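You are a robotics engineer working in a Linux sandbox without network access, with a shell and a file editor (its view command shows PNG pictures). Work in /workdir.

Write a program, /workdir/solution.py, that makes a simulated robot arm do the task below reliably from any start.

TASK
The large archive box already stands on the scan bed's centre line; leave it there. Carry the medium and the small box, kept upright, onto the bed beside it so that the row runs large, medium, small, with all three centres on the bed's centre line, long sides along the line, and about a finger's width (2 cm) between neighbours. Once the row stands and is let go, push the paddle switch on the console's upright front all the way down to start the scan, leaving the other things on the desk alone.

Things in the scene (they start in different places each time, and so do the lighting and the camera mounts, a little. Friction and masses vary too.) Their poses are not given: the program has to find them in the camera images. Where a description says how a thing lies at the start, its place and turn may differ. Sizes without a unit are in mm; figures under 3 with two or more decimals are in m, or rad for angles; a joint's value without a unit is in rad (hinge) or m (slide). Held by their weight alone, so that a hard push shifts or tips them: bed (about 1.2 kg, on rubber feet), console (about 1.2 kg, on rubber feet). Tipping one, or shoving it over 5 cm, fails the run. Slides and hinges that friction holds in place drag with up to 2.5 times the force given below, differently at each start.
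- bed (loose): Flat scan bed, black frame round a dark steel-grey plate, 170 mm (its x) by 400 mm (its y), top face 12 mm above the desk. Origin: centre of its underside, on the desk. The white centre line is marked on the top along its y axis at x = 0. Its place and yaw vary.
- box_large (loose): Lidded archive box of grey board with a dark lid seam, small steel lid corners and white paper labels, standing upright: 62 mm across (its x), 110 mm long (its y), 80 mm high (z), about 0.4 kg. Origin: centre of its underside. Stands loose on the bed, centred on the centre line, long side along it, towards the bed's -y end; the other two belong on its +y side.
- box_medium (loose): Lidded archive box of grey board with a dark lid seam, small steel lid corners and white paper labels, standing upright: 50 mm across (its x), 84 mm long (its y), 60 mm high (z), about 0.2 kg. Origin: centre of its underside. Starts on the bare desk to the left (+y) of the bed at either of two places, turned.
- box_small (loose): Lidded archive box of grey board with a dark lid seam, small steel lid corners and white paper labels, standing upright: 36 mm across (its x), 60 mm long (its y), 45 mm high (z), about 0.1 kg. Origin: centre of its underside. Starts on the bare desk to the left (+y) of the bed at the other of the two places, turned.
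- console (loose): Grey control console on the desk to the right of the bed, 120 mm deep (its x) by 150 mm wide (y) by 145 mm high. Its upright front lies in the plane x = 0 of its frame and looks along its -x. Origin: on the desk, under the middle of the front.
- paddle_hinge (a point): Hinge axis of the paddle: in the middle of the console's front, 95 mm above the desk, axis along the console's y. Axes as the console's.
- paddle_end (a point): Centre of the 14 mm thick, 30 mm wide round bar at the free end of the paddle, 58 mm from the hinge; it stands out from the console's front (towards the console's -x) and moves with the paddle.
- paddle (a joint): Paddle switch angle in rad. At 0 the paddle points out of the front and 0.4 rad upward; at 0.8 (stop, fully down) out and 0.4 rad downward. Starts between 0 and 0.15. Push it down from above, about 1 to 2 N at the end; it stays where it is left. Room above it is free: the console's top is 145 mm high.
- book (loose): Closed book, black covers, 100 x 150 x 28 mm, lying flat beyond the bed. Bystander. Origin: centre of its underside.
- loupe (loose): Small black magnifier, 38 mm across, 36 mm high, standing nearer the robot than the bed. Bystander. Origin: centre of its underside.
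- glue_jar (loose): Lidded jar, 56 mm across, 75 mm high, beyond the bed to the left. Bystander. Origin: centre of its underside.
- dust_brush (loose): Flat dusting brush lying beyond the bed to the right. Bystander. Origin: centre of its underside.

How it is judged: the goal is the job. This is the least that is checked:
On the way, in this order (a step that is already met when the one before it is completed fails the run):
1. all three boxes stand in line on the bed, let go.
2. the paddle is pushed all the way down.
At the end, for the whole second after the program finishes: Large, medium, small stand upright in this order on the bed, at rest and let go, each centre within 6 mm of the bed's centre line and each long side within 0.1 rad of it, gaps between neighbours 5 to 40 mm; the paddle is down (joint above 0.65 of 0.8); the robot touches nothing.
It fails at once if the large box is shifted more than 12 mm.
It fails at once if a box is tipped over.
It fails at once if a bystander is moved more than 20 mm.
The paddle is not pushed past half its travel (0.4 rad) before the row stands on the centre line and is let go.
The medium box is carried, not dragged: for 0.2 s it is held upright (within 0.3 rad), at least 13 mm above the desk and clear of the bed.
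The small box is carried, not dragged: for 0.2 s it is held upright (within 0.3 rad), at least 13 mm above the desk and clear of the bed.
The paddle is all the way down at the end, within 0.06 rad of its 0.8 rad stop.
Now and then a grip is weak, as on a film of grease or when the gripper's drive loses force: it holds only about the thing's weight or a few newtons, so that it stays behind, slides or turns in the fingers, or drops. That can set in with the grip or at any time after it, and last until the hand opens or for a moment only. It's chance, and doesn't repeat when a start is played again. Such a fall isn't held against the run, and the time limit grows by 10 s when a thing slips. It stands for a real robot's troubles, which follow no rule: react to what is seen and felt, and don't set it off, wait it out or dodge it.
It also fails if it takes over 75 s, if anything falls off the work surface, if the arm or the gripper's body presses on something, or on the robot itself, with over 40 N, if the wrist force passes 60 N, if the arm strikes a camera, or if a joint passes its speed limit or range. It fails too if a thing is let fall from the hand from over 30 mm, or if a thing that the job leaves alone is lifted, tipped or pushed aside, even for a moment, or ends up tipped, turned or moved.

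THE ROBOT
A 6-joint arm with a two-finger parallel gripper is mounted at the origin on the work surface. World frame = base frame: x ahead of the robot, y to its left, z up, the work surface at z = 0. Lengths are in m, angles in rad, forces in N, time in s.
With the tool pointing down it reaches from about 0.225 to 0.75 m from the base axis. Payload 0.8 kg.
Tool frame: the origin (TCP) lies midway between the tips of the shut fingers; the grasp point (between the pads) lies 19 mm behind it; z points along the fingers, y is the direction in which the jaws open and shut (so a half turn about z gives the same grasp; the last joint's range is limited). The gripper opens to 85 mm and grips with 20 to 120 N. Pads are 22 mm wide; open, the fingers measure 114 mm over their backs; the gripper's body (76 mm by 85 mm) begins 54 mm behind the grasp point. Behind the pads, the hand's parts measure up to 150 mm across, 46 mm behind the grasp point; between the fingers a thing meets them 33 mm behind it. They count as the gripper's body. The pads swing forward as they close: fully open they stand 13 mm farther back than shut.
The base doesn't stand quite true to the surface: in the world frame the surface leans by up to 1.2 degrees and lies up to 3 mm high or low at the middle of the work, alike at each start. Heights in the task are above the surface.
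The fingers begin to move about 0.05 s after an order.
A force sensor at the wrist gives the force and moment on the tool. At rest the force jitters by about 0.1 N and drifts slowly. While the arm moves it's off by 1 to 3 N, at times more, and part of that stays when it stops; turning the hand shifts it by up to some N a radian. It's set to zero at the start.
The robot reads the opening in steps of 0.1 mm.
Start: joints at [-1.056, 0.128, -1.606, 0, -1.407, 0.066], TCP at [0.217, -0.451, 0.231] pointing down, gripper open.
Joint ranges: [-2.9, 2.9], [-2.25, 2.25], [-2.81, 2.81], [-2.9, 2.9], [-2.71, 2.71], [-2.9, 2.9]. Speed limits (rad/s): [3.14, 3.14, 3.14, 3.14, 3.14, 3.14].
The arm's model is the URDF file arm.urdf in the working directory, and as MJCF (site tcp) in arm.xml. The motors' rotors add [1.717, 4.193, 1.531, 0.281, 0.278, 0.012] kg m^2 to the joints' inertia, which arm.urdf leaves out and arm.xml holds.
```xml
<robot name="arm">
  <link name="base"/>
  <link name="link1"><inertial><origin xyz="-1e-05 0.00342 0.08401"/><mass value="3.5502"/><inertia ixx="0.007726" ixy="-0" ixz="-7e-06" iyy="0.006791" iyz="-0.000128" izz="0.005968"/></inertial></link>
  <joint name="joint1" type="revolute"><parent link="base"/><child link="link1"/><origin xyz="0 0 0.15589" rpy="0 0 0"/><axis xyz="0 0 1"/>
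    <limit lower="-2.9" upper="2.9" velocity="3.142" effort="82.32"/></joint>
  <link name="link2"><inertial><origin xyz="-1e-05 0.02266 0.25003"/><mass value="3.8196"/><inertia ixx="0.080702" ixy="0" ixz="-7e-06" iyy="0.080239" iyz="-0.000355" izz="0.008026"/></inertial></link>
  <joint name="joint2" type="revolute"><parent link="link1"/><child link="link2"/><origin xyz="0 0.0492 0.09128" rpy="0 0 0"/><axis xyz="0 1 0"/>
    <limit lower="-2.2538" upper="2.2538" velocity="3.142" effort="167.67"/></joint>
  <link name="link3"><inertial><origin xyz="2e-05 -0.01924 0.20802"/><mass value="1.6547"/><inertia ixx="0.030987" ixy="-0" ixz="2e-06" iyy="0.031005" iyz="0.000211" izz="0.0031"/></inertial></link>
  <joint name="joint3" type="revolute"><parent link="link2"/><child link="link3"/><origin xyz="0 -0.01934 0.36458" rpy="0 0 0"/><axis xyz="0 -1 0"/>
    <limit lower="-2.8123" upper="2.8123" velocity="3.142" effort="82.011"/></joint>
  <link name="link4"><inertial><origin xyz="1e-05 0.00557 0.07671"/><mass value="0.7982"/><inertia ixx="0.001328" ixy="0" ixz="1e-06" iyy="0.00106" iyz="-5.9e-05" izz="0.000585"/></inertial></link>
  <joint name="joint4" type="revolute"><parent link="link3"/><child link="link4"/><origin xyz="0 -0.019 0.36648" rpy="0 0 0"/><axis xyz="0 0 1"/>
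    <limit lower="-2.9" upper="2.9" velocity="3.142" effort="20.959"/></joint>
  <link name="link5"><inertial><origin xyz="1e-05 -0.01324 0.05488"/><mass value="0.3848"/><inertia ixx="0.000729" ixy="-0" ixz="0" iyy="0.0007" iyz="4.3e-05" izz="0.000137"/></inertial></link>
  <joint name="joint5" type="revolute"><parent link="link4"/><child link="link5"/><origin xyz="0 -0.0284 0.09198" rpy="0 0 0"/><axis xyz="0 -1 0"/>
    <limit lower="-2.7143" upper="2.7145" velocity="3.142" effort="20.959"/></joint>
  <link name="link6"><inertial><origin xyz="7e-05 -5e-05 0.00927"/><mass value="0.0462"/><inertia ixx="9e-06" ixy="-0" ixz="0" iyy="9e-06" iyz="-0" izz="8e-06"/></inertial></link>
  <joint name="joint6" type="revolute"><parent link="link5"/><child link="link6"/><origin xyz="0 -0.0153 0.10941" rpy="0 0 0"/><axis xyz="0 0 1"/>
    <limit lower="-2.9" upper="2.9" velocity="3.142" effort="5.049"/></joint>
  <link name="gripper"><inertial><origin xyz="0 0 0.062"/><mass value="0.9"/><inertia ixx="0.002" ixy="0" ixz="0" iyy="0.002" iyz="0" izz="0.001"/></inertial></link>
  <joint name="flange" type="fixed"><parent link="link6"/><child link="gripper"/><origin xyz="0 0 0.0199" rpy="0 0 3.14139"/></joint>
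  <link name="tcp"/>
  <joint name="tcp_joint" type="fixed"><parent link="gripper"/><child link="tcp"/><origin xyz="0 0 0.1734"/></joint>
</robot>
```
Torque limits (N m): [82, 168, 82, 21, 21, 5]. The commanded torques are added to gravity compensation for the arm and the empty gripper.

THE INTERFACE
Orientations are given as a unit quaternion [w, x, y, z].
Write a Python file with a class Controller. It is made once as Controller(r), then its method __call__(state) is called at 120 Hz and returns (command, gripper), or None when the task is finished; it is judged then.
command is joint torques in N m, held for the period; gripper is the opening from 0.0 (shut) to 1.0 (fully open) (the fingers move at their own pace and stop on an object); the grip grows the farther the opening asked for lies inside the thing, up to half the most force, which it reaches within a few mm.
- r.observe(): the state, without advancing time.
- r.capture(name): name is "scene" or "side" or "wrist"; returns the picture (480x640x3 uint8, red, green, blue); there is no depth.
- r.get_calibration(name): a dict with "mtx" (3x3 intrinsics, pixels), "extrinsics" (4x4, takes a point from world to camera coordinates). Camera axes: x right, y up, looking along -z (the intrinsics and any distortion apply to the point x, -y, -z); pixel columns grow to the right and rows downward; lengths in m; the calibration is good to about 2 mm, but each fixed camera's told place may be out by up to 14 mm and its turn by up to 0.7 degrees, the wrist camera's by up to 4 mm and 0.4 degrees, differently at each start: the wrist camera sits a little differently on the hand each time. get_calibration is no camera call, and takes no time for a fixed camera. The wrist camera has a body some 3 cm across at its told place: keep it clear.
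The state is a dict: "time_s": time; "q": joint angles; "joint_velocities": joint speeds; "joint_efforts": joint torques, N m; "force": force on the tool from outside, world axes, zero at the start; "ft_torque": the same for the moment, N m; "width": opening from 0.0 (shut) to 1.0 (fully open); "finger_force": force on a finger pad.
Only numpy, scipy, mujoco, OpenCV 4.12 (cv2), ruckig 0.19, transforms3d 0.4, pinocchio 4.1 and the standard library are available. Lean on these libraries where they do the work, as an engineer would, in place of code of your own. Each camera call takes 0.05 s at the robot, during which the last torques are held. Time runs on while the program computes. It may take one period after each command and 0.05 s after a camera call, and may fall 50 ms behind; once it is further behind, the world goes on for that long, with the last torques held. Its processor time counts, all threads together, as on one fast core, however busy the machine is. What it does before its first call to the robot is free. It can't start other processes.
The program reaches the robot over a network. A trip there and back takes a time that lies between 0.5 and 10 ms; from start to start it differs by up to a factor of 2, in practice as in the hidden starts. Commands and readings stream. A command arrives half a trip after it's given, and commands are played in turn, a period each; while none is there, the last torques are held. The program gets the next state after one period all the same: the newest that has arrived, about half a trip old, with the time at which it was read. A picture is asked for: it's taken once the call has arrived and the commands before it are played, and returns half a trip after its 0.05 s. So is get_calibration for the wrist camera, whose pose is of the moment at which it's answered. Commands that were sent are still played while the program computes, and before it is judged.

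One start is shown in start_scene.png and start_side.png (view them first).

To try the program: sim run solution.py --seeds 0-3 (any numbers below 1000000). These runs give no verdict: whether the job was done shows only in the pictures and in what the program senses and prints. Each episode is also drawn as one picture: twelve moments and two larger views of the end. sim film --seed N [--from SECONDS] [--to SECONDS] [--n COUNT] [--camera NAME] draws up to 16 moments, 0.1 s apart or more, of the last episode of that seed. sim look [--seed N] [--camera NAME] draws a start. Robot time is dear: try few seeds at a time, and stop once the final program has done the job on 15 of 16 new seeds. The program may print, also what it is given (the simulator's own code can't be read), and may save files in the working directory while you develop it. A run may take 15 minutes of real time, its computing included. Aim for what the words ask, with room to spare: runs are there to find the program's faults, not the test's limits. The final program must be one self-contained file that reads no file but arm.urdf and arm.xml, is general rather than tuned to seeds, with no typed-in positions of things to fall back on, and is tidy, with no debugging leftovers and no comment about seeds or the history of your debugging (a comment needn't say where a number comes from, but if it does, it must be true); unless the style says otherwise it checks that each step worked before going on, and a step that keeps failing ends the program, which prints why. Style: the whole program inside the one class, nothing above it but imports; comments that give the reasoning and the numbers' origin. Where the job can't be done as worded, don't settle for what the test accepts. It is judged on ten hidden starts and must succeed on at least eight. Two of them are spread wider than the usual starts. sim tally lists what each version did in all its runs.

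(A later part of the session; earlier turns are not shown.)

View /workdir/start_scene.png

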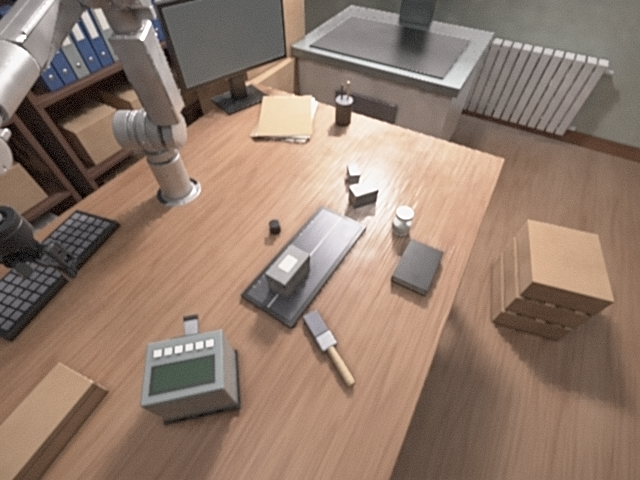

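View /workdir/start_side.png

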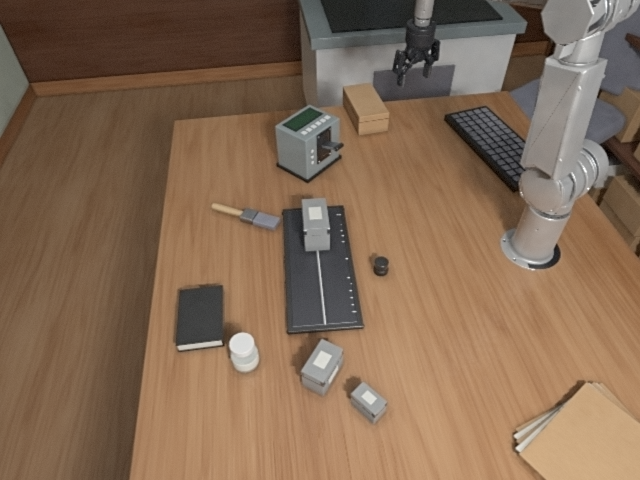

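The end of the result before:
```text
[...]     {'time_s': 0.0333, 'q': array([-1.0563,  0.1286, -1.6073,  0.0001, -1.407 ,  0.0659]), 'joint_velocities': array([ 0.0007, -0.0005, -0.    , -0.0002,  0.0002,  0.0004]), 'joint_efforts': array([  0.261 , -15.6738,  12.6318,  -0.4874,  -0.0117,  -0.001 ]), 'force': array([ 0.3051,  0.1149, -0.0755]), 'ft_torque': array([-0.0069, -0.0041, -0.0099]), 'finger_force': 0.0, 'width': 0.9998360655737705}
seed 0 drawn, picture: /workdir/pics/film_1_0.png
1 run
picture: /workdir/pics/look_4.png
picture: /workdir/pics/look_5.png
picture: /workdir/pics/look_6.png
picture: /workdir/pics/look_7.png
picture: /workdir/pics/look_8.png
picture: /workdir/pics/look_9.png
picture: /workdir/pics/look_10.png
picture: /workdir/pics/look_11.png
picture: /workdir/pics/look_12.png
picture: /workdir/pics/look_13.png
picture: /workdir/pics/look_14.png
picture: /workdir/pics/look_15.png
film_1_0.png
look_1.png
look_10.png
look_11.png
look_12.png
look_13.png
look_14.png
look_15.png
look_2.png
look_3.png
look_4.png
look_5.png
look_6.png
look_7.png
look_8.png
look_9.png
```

```bash
cd /workdir; python -c "
import cv2,numpy as np
im=[cv2.imread(f'pics/look_{i}.png') for i in range(4,16)]
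cv2.imwrite('pics/m.png',np.vstack([np.hstack(im[i*3:i*3+3]) for i in range(4)]))"
```

View /workdir/pics/m.png

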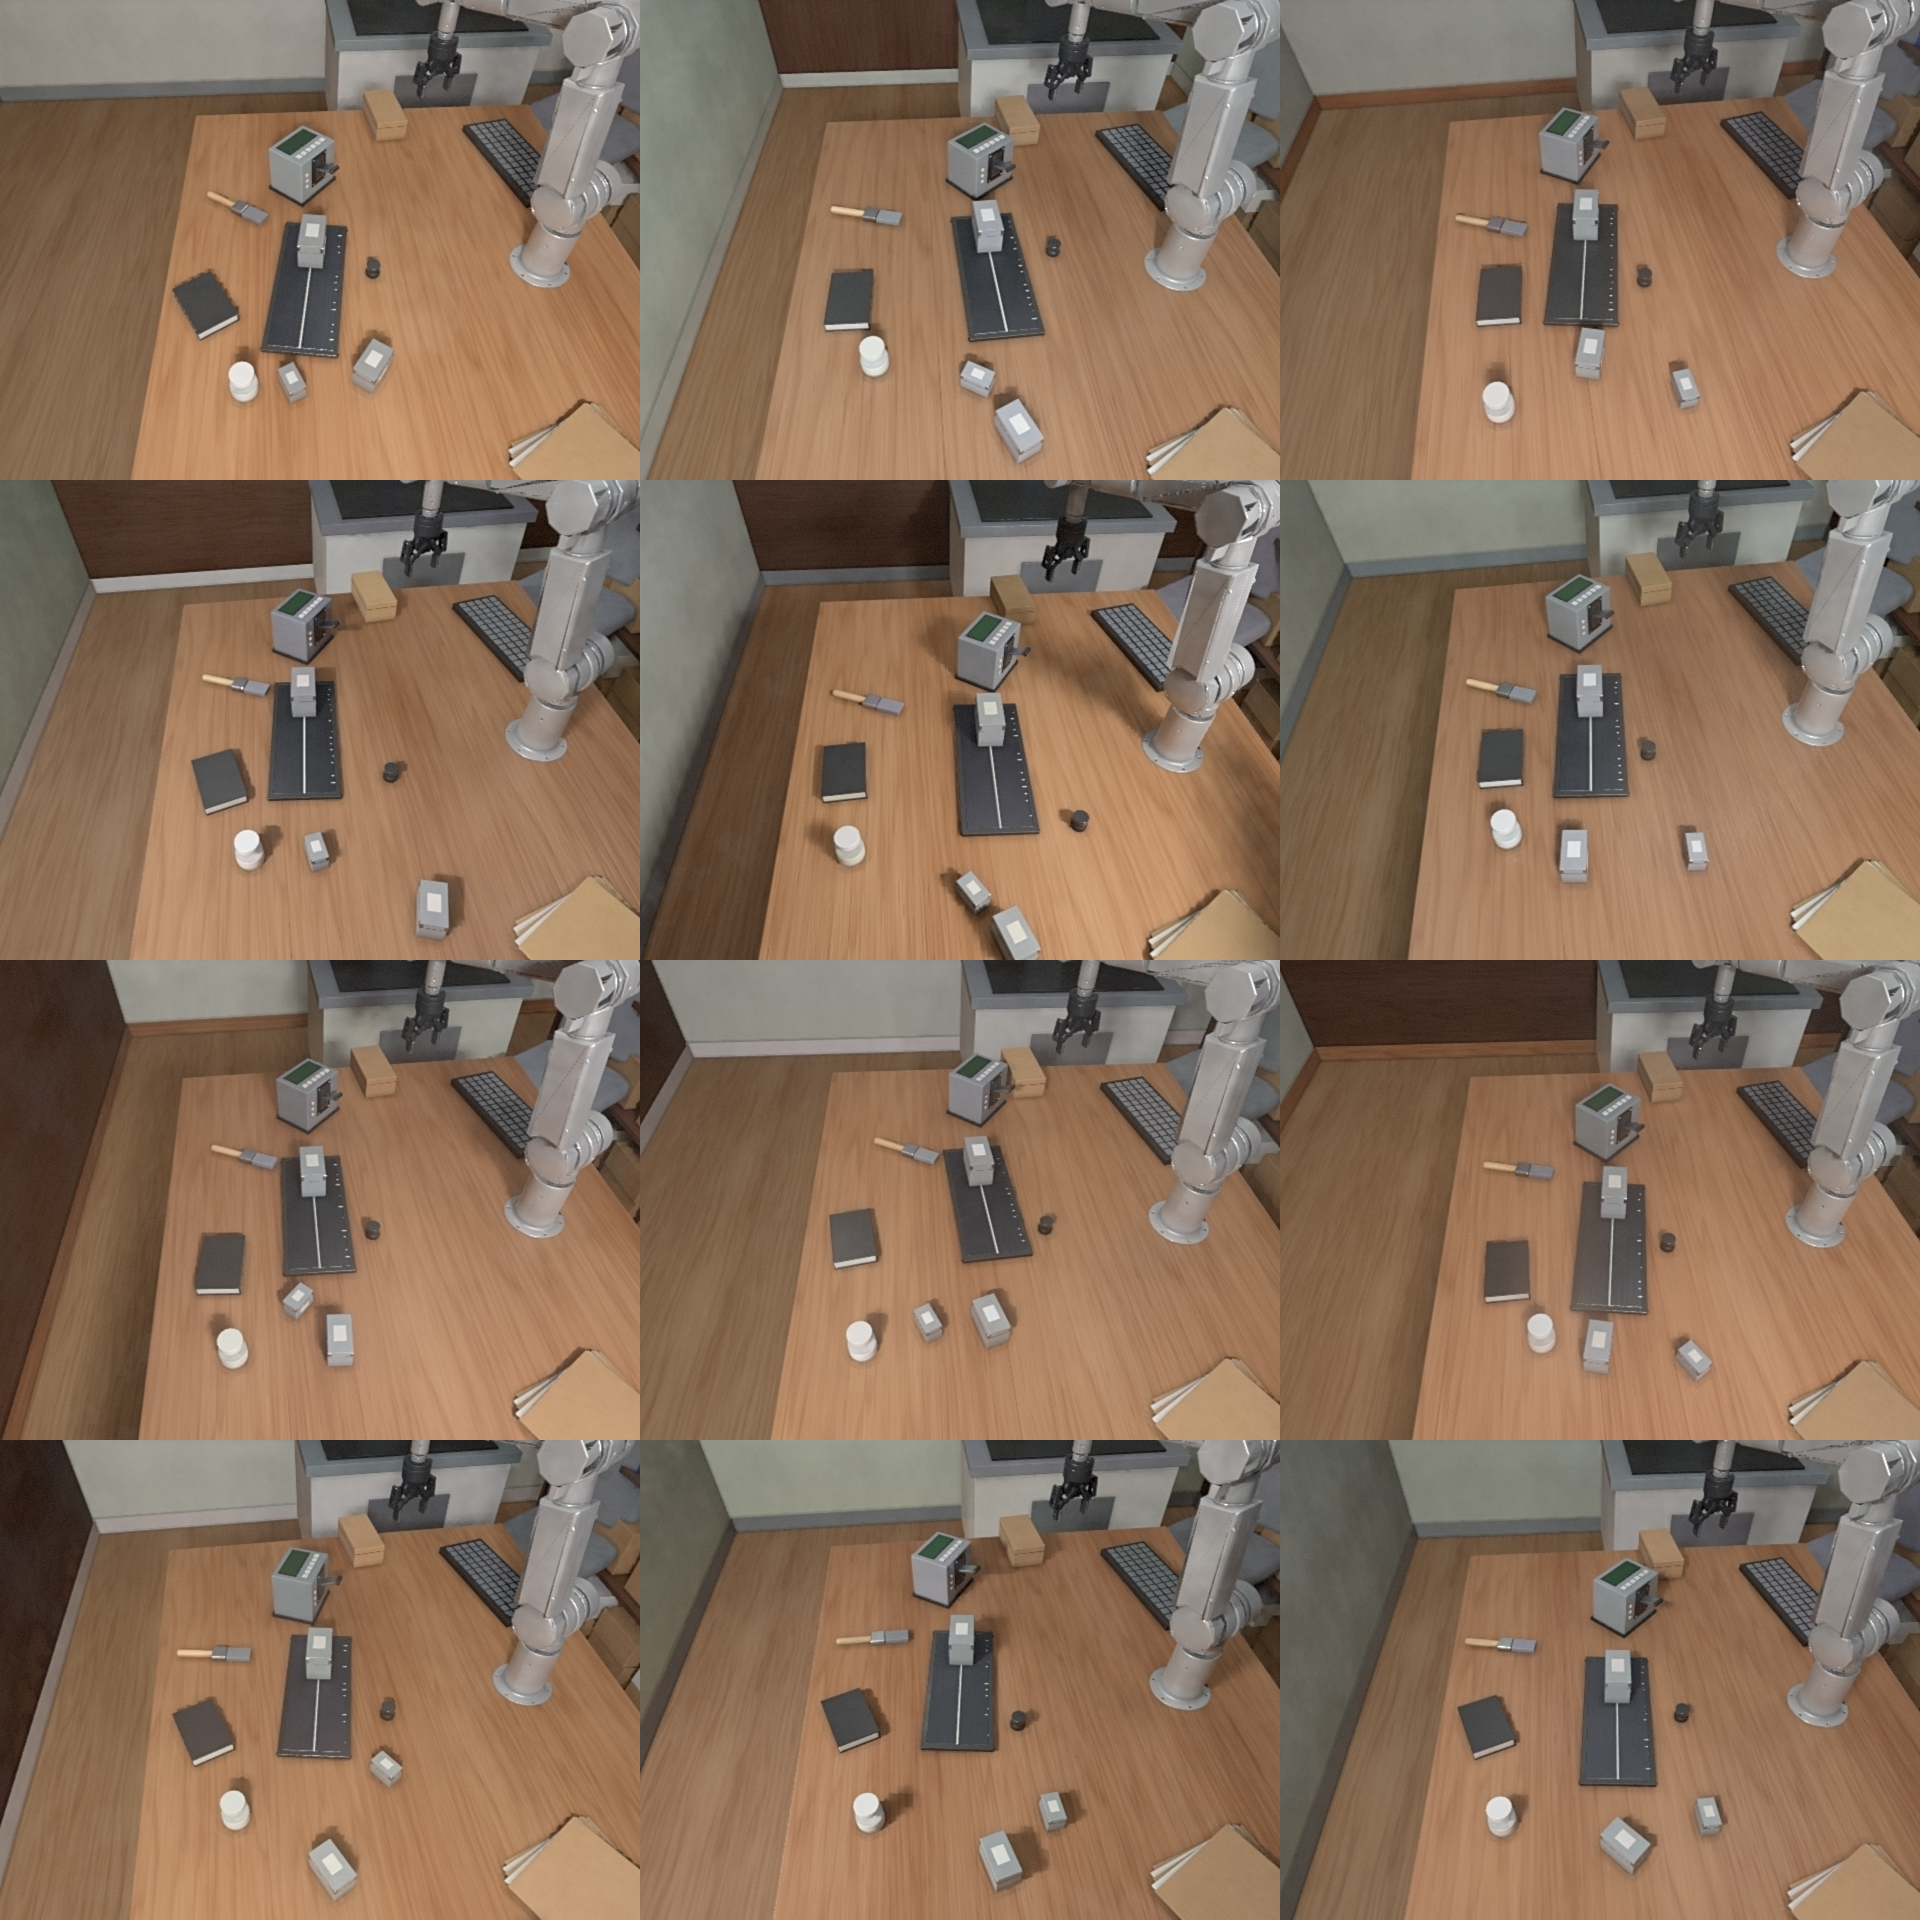

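```bash
cd /workdir; cat > dev/survey.py <<'E'
import numpy as np, pickle, mujoco, cv2, time, os
from ruckig import Ruckig, InputParameter, Trajectory
from scipy.spatial.transform import Rotation as Rot
class Controller:
    def __init__(s,r):
        s.r=r; np.set_printoptions(precision=4,suppress=True,linewidth=150)
        s.m=mujoco.MjModel.from_xml_path('arm.xml'); s.d=mujoco.MjData(s.m); s.m.opt.gravity[:]=0
        s.st=r.observe(); s.qd=s.st['q'].copy(); s.vd=np.zeros(6); s.ad=np.zeros(6); s.I=np.zeros(6); s.g=1.0
        s.log=[]; s.views=[]
        s.gen=s.run()
    def fk(s,q):
        s.d.qpos[:]=q; mujoco.mj_kinematics(s.m,s.d); mujoco.mj_comPos(s.m,s.d)
        return s.d.site_xpos[0].copy(), s.d.site_xmat[0].reshape(3,3).copy()
    def R(s,yaw):
        c,n=np.cos(yaw),np.sin(yaw); return np.array([[c,n,0],[n,-c,0],[0,0,-1.]])
    def ik(s,x,q):
        q=q.copy(); J=np.zeros((6,6))
        for i in range(5):
            p,R=s.fk(q); e=np.r_[x[:3]-p, Rot.from_matrix(s.R(x[3])@R.T).as_rotvec()]
            if np.abs(e).max()<1e-8: break
            mujoco.mj_jacSite(s.m,s.d,J[:3],J[3:],0); q+=np.linalg.solve(J,e)
        return q
    def move(s,x,v=.5):
        inp=InputParameter(4); inp.current_position=list(s.x); inp.target_position=list(x)
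        inp.max_velocity=[v,v,v,1.8]; inp.max_acceleration=[1.2,1.2,1.2,5]; inp.max_jerk=[8,8,8,30]
        tr=Trajectory(4); Ruckig(4).calculate(inp,tr); dt=1/120
        for t in np.arange(dt,tr.duration+3*dt,dt):
            s.x=np.array(tr.at_time(min(t,tr.duration))[0]); q=s.ik(s.x,s.qd); vv=(q-s.qd)/dt; s.ad=(vv-s.vd)/dt; s.vd=vv; s.qd=q
            yield
        s.ad=np.zeros(6); s.vd=np.zeros(6)
    def wait(s,t):
        for i in range(int(t*120)): yield
    def snap(s,n='wrist'):
        q0=s.st['q']; im=s.r.capture(n); c=s.r.get_calibration(n)
        s.views.append(dict(name=n,im=im,cal=c,q=q0,q1=s.r.observe()['q'],t=s.st['time_s']))
        if n=='wrist':
            p,R=s.fk(q0); T=np.eye(4); T[:3,:3]=R; T[:3,3]=p
            print((np.linalg.inv(T)@np.linalg.inv(c['extrinsics']))[:3].ravel(), p-s.x[:3])
        yield
    def run(s):
        p,R=s.fk(s.qd); print(p,R); y0=np.arctan2(R[1,0],R[0,0]); s.x=np.r_[p,y0]; s.qd=s.ik(s.x,s.qd)
        yield from s.snap('side'); yield from s.snap('scene'); yield from s.snap()
        b=y0+1.056+0.066
        print(b)
        for x in ([.36,-.27,.26,b-.6],[.44,-.30,.22,b-.6+1.2],[.5,-.08,.25,b-1.57],[.5,.08,.25,b-1.57],[.46,.25,.28,b+1.57],[.46,.35,.16,b+1.57],[.5,0.0,.2,b+1.57],[.42,0.0,.25,b]):
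            yield from s.move(np.array(x)); yield from s.wait(.4); yield from s.snap()
        for g in (.7,.4,0.):
            s.g=g; yield from s.wait(.6); yield from s.snap()
        k=len([f for f in os.listdir('data') if f.startswith('sv')])
        pickle.dump((s.log,s.views),open(f'data/sv{k}.pkl','wb'))
    def __call__(s,st):
        s.st=st
        try: next(s.gen)
        except StopIteration: return None
        q,v=st['q'],st['joint_velocities']
        s.d.qpos[:]=q; s.d.qvel[:]=s.vd; mujoco.mj_forward(s.m,s.d); M=np.zeros((6,6)); mujoco.mj_fullM(s.m,s.d,M) if False else None
        for i in range(6):
            e=np.zeros(6); e[i]=1; o=np.zeros(6); mujoco.mj_mulM(s.m,s.d,o,e); M[i]=o
        w=20; e=s.qd-2/120*s.vd-q
        s.I+=M@(w**3*0.25*e)/120
        tau=M@(s.ad+w*w*e+1.8*w*(s.vd-v))+s.d.qfrc_bias+s.I
        s.log.append(np.r_[st['time_s'],q,v,s.qd,s.vd,s.ad,tau,st['joint_efforts'],st['force'],st['ft_torque'],st['width'],st['finger_force']])
        return tau,s.g
E
sim run dev/survey.py --seeds 0; python -c "import mujoco; print(mujoco.__version__); print(mujoco.mj_fullM.__doc__)"
```

```text
seed 0: ran (17.79 s)
  peaks (forces smoothed over 0.04 s; joint_speed as a share of its limit): {'wrist_N': 1.49, 'joint_speed': 0.67}
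  printed:
    [ 0.2168 -0.4502  0.2307] [[ 0.4339 -0.901  -0.0005]
     [-0.901  -0.4339  0.0012]
     [-0.0013 -0.     -1.    ]]
    [-0.0013  0.9594  0.2822  0.0718  1.      0.0013  0.0002  0.0161 -0.0002  0.2822 -0.9594 -0.142 ] [-0. -0. -0.]
    -3.259009825568038e-05
    [-0.0019  0.9594  0.2822  0.0718  1.      0.0018  0.0004  0.0164 -0.0002  0.2822 -0.9594 -0.142 ] [0.0005 0.0007 0.0001]
    [-0.005   0.9594  0.2822  0.0717  1.      0.0048  0.0012  0.0164 -0.0002  0.2822 -0.9594 -0.142 ] [ 0.0004  0.     -0.0001]
    [ 0.0023  0.9594  0.2822  0.0718  1.     -0.0022 -0.0008  0.0159 -0.0002  0.2822 -0.9594 -0.142 ] [0.0001 0.0005 0.0001]
    [-0.0017  0.9594  0.2822  0.072   1.      0.0017  0.0003  0.0161 -0.0002  0.2822 -0.9594 -0.142 ] [-0.0001  0.0008  0.    ]
    [-0.0043  0.9594  0.2822  0.0717  1.      0.0041  0.001   0.0163 -0.0002  0.2822 -0.9594 -0.142 ] [-0.      0.0003 -0.    ]
    [-0.0013  0.9594  0.2821  0.0718  1.      0.0013  0.0001  0.0161 -0.0003  0.2821 -0.9594 -0.1421] [ 0.0002  0.0009 -0.0007]
    [-0.0008  0.9594  0.2822  0.072   1.      0.0009  0.0001  0.0161 -0.0002  0.2822 -0.9594 -0.142 ] [ 0.0001 -0.0008  0.0002]
    [ 0.0023  0.9594  0.2822  0.0718  1.     -0.0022 -0.0008  0.0159 -0.0002  0.2822 -0.9594 -0.142 ] [-0.0003  0.0001  0.0001]
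    [-0.0013  0.9593  0.2823  0.0718  1.      0.0013  0.0002  0.0161 -0.0002  0.2823 -0.9593 -0.142 ] [-0.0003  0.0001 -0.0001]
    [-0.0013  0.9594  0.2822  0.0718  1.      0.0013  0.0002  0.0161 -0.0002  0.2822 -0.9594 -0.142 ] [-0.0003  0.0001 -0.0002]
    [-0.0013  0.9594  0.2822  0.0718  1.      0.0013  0.0002  0.0161 -0.0002  0.2822 -0.9594 -0.142 ] [-0.0001  0.0001  0.    ]
seed 0 drawn, picture: /workdir/pics/film_2_0.png
1 run
3.10.0
mj_fullM(m: mujoco._structs.MjModel, d: mujoco._structs.MjData, dst: typing.Annotated[numpy.typing.NDArray[numpy.float64], "[m, n]", "flags.writeable", "flags.c_contiguous"]) -> None

Convert sparse inertia matrix into full (i.e. dense) matrix.
```

```bash
cd /workdir; cat > dev/plot.py <<'E'
import numpy as np, cv2
def plot(fn,t,rows,W=1500,H=170):
    ims=[]
    cols=[(200,0,0),(0,150,0),(0,0,220),(160,0,160),(0,150,200),(100,100,100)]
    for name,Y in rows:
        Y=np.asarray(Y).reshape(len(t),-1); im=np.full((H,W,3),255,np.uint8); lo,hi=Y.min(),Y.max()+1e-9
        X=(t-t[0])/(t[-1]-t[0])*(W-1)
        for s in range(int(np.ceil(t[0])),int(t[-1])+1):
            x=int((s-t[0])/(t[-1]-t[0])*(W-1)); cv2.line(im,(x,0),(x,H),(225,225,225)); cv2.putText(im,str(s),(x,H-3),0,.35,(0,0,0))
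        y0=int((H-6)*(1-(0-lo)/(hi-lo)))+3; cv2.line(im,(0,y0),(W,y0),(200,200,200))
        for k in range(Y.shape[1]):
            cv2.polylines(im,[np.c_[X,(H-6)*(1-(Y[:,k]-lo)/(hi-lo))+3].astype(np.int32)],False,cols[k%6],1,cv2.LINE_AA)
        cv2.putText(im,f'{name} [{lo:.4g},{hi:.4g}]',(5,14),0,.5,(0,0,0)); im[-1]=0; ims.append(im)
    cv2.imwrite(fn,np.vstack(ims))
E
python -c "
import sys; sys.path.insert(0,'dev')
from plot import *; import pickle
L,V=pickle.load(open('data/sv0.pkl','rb')); L=np.array(L)
t=L[:,0]; q,v,qd,vd,ad,tau,eff=[L[:,1+6*i:7+6*i] for i in range(7)]
plot('pics/p.png',t,[('vd',vd),('e123',(qd-2/120*vd-q)[:,:3]),('e456',(qd-2/120*vd-q)[:,3:]),('tau123',tau[:,:3]),('tau456',tau[:,3:]),('F',L[:,43:46]),('w',L[:,49]),('ff',L[:,50])])
im=[v['im'][:,:,::-1] for v in V if v['name']=='wrist']
cv2.imwrite('pics/m.png',np.vstack([np.hstack(im[i*3:i*3+3]) for i in range(4)]))
print(np.unique(np.round(np.diff(t),4),return_counts=True))
"
```

View /workdir/pics/m.png

View /workdir/pics/p.png

```text
(array([0.0083, 0.0084, 0.0583, 0.0584, 0.0667]), array([1253,  626,    8,    3,    2]))
```

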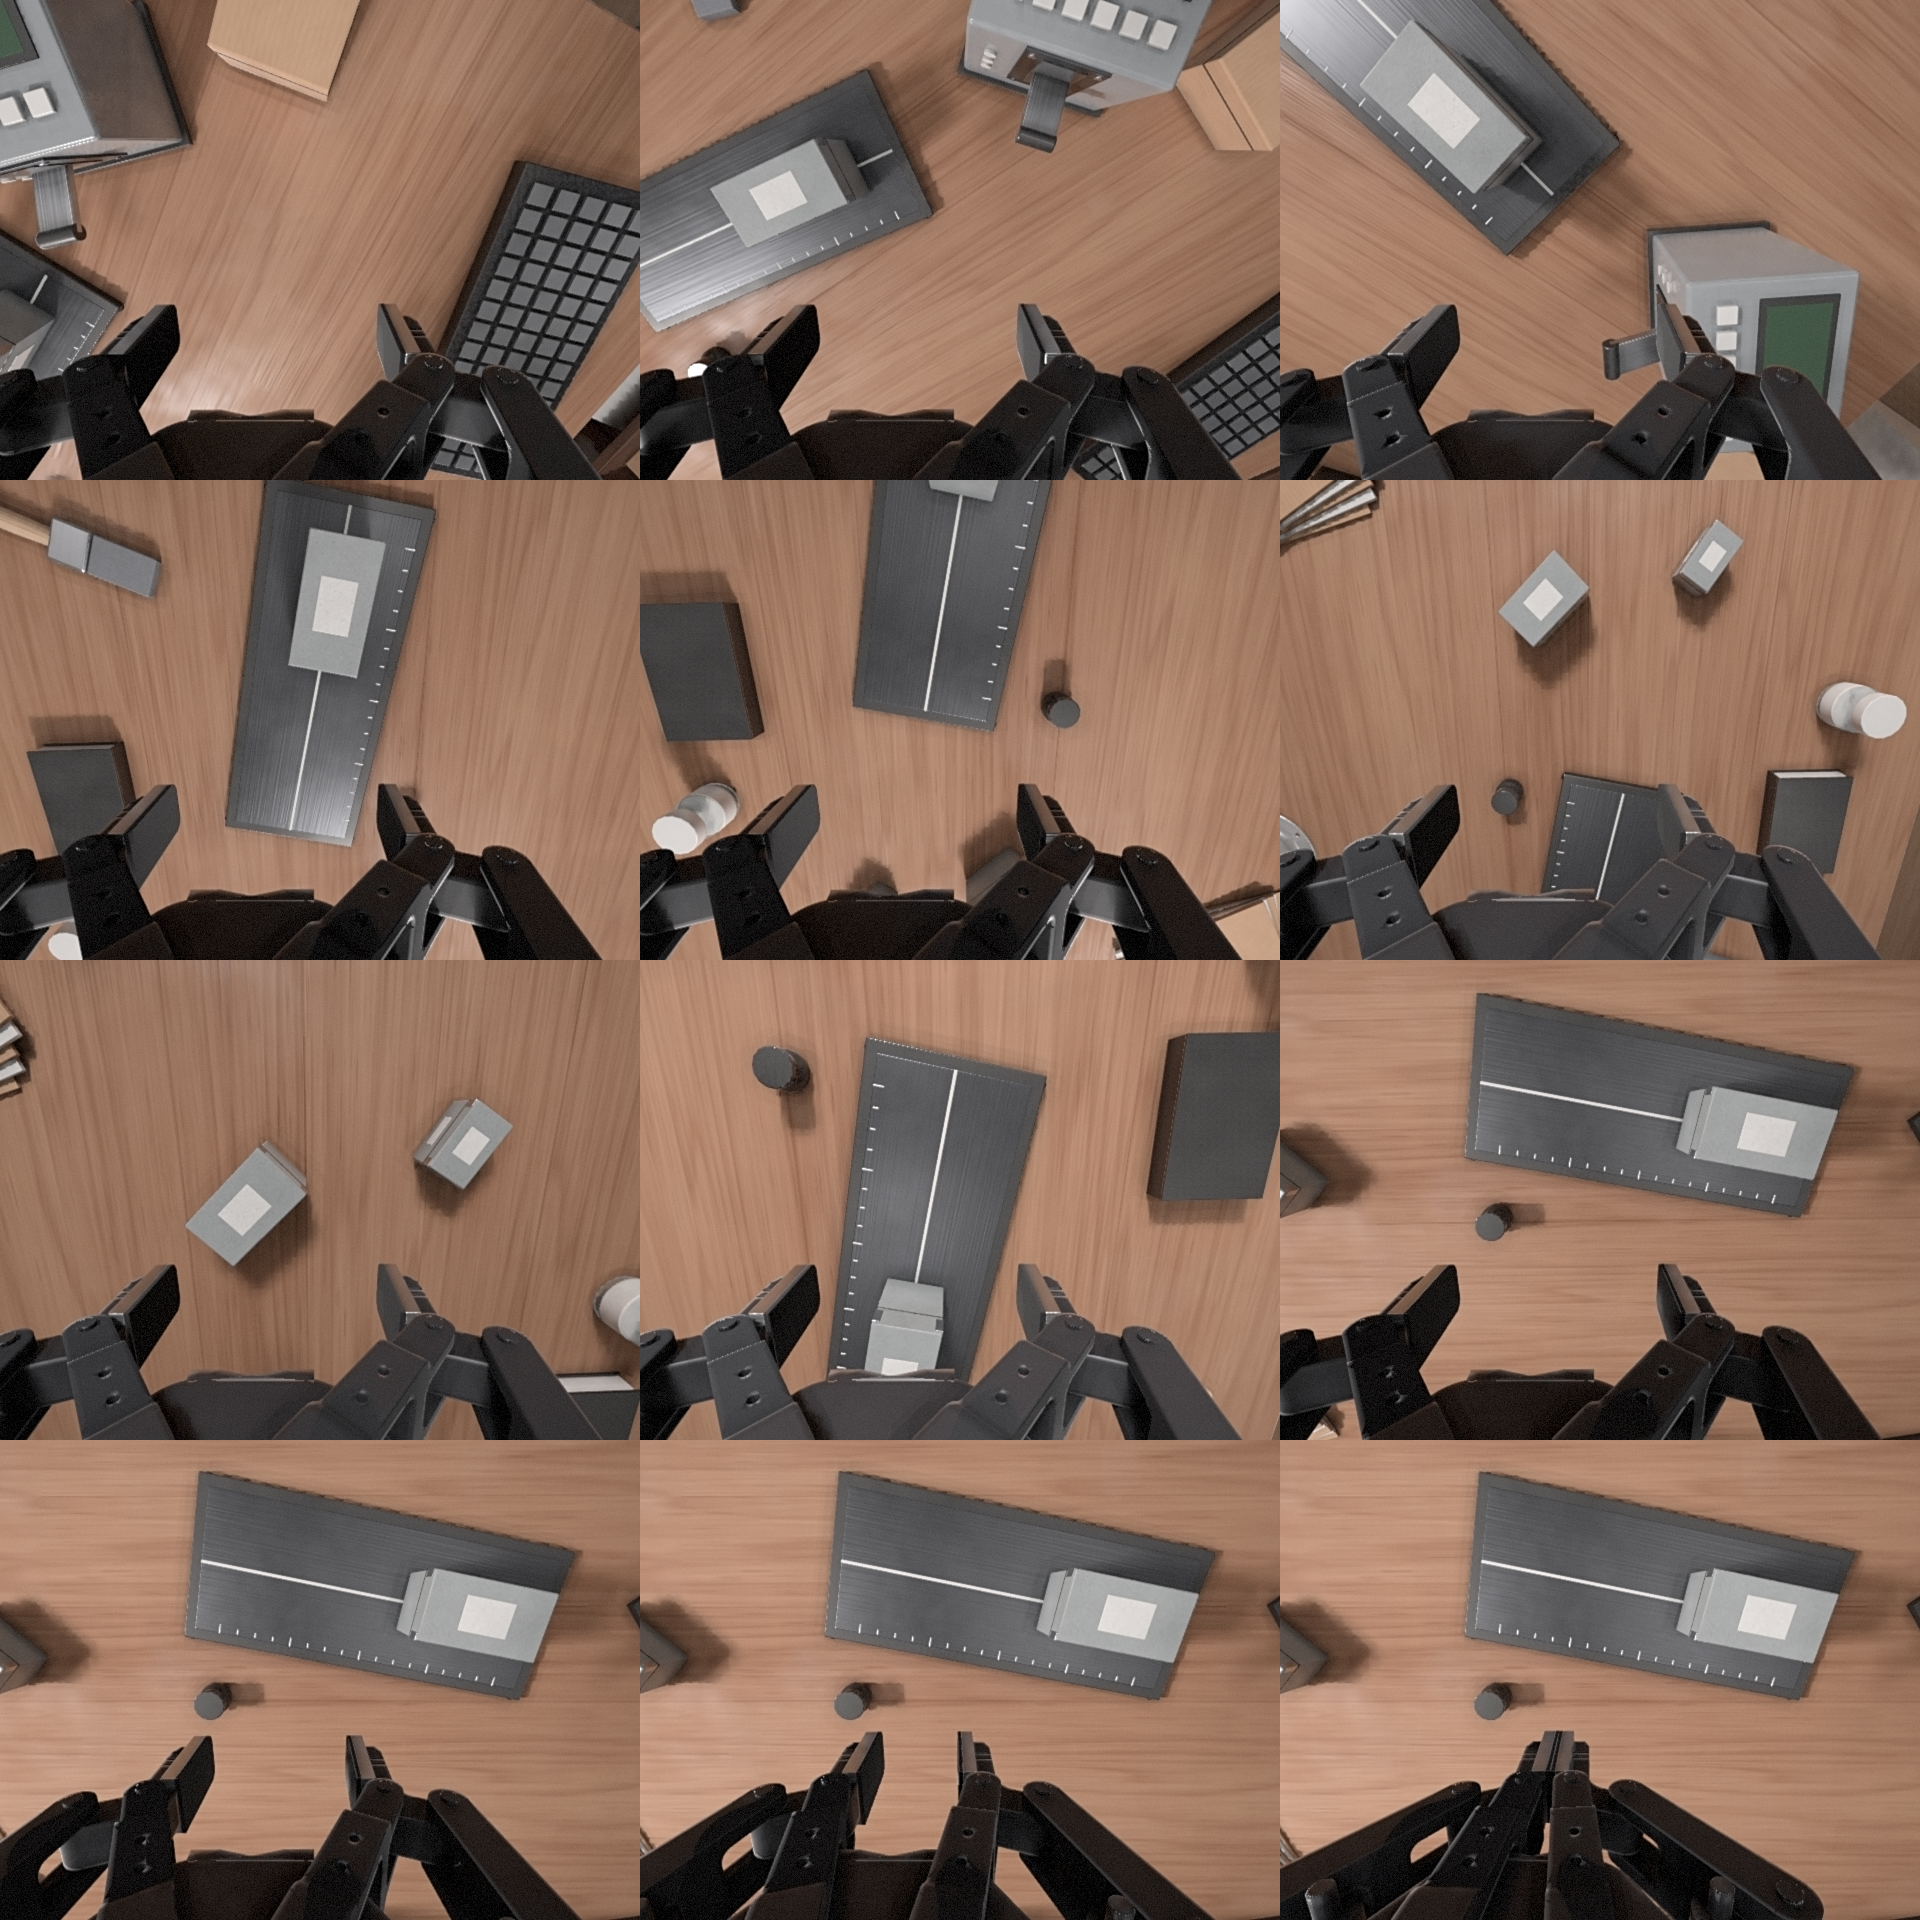

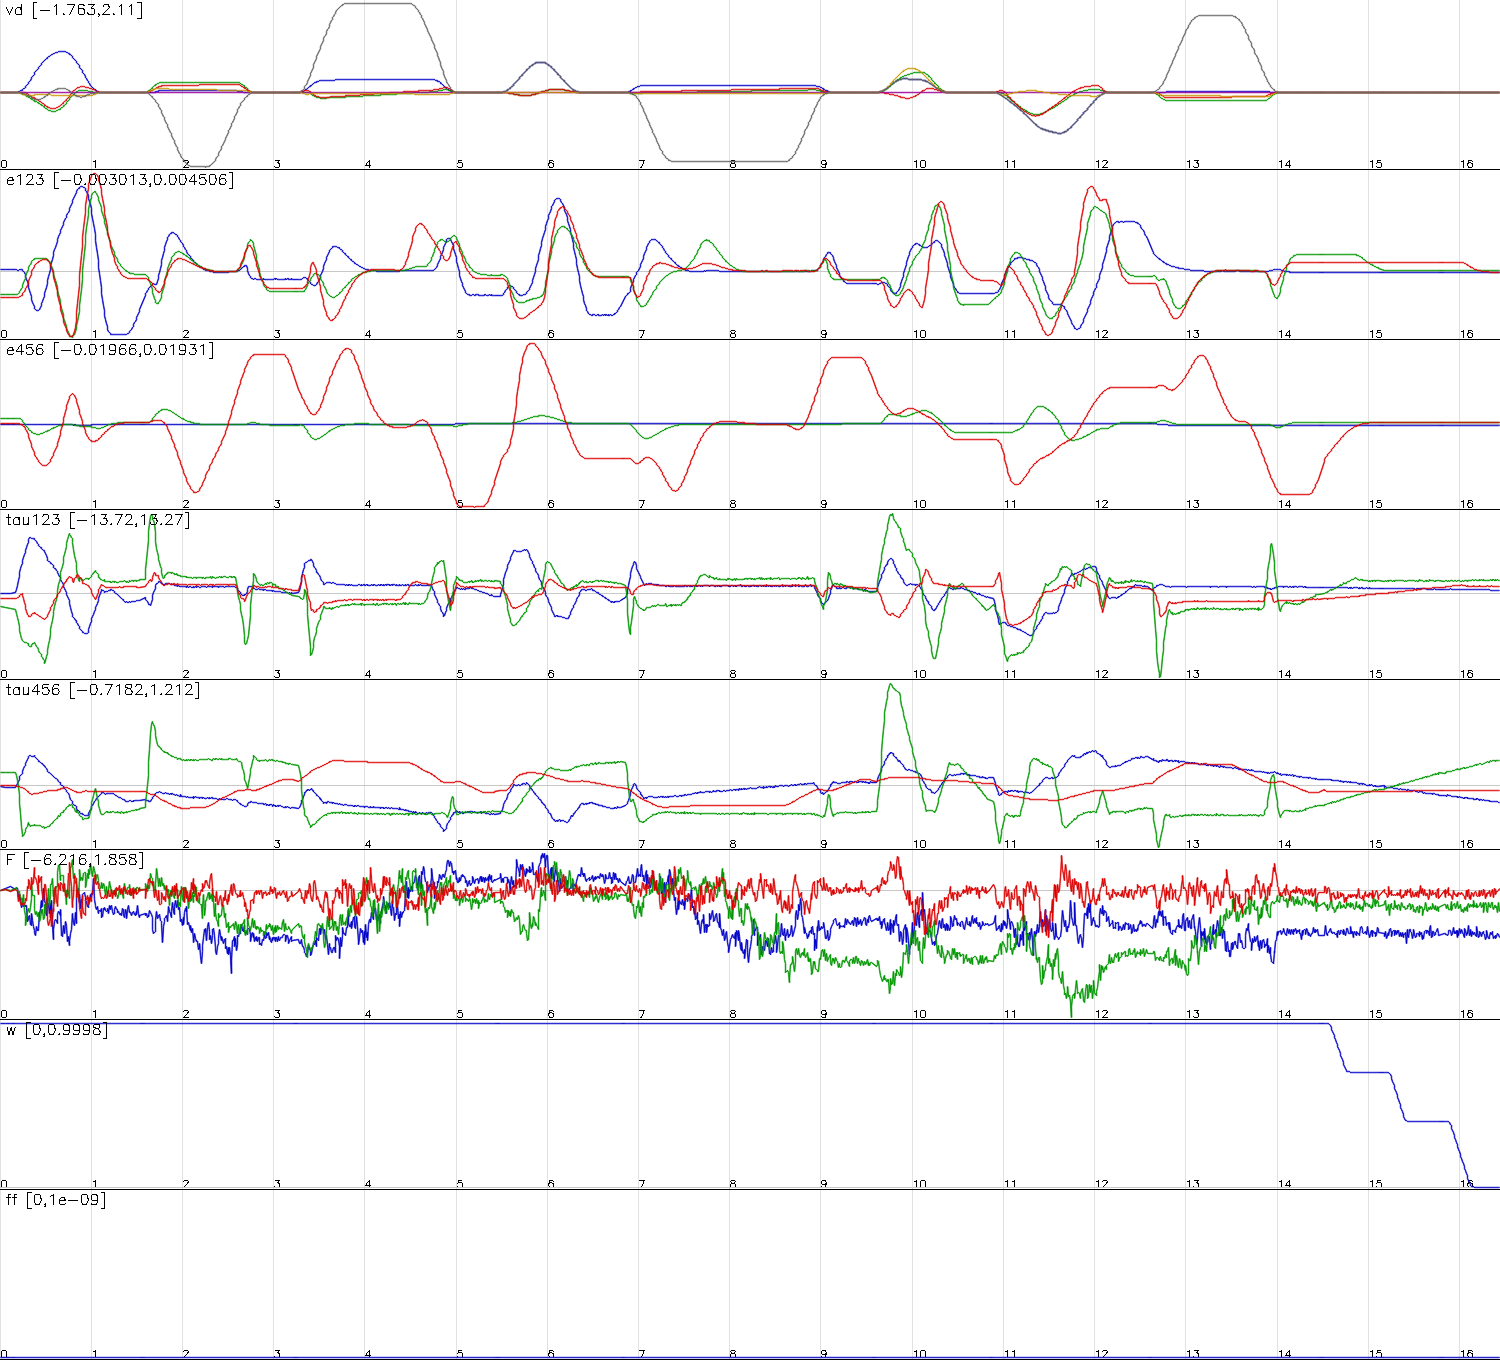

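```bash
cd /workdir; cat > dev/idf.py <<'E'
import pickle,numpy as np,mujoco,cv2,sys
from scipy.signal import savgol_filter
np.set_printoptions(precision=3,suppress=True)
L,V=pickle.load(open('data/sv0.pkl','rb')); L=np.array(L)
t=L[:,0]; q,v,qd,vd,ad,tau,eff=[L[:,1+6*i:7+6*i] for i in range(7)]
m=mujoco.MjModel.from_xml_path('arm.xml'); m.opt.gravity[:]=0; d=mujoco.MjData(m)
a=np.gradient(v,axis=0)*120
T=[]
for i in range(len(t)):
    d.qpos[:]=q[i]; d.qvel[:]=v[i]; d.qacc[:]=a[i]; mujoco.mj_inverse(m,d); T.append(d.qfrc_inverse.copy())
T=np.array(T)
for lag in (0,1,2,3,4):
  out=[]
  for j in range(6):
    k=np.abs(v[:,j])>0.03
    if k.sum()<20: continue
    A=np.c_[T[:,j],np.sign(v[:,j]),v[:,j],np.ones(len(t))][k]; y=np.roll(tau[:,j],lag)[k]
    x=np.linalg.lstsq(A,y,rcond=None)[0]; print(lag,j,x,np.std(A@x-y).round(3))
W=[x['im'][:,:,::-1] for x in V if x['name']=='wrist']
f=lambda i,x,y,w,h: cv2.resize(W[i][y:y+h,x:x+w],(900,600),interpolation=cv2.INTER_CUBIC)
cv2.imwrite('pics/m.png',np.vstack([np.hstack([f(6,160,160,210,140),f(6,380,120,180,120)]),np.hstack([f(1,290,0,270,180),f(2,300,200,300,200)]),np.hstack([f(0,0,60,300,200),f(8,360,90,240,160)])]))
E
python dev/idf.py
```

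View /workdir/pics/m.png

```text
0 0 [ 0.988  1.229  0.634 -0.036] 0.112
0 1 [ 0.991  2.247  1.453 -0.004] 0.286
0 2 [ 0.992  1.228  0.775 -0.004] 0.121
0 4 [0.985 0.318 0.174 0.001] 0.014
0 5 [1.048 0.063 0.106 0.   ] 0.002
1 0 [0.989 1.082 1.081 0.026] 0.093
1 1 [0.993 2.164 2.54  0.013] 0.241
1 2 [0.983 1.237 1.115 0.006] 0.1
1 4 [ 0.986  0.315  0.252 -0.001] 0.011
1 5 [ 0.982  0.063  0.107 -0.   ] 0.001
2 0 [0.985 0.929 1.535 0.09 ] 0.221
2 1 [0.981 2.078 3.632 0.033] 0.582
2 2 [0.954 1.243 1.474 0.017] 0.232
2 4 [ 0.976  0.311  0.329 -0.004] 0.024
2 5 [ 0.911  0.062  0.108 -0.   ] 0.003
3 0 [0.976 0.773 1.996 0.154] 0.344
3 1 [0.959 1.989 4.725 0.054] 0.898
3 2 [0.91  1.243 1.847 0.03 ] 0.347
3 4 [ 0.956  0.307  0.409 -0.007] 0.035
3 5 [ 0.837  0.061  0.108 -0.   ] 0.004
4 0 [0.963 0.612 2.46  0.218] 0.471
4 1 [0.926 1.893 5.824 0.076] 1.202
4 2 [0.854 1.237 2.231 0.042] 0.444
4 4 [ 0.928  0.302  0.491 -0.011] 0.047
4 5 [ 0.76   0.061  0.109 -0.   ] 0.005
```

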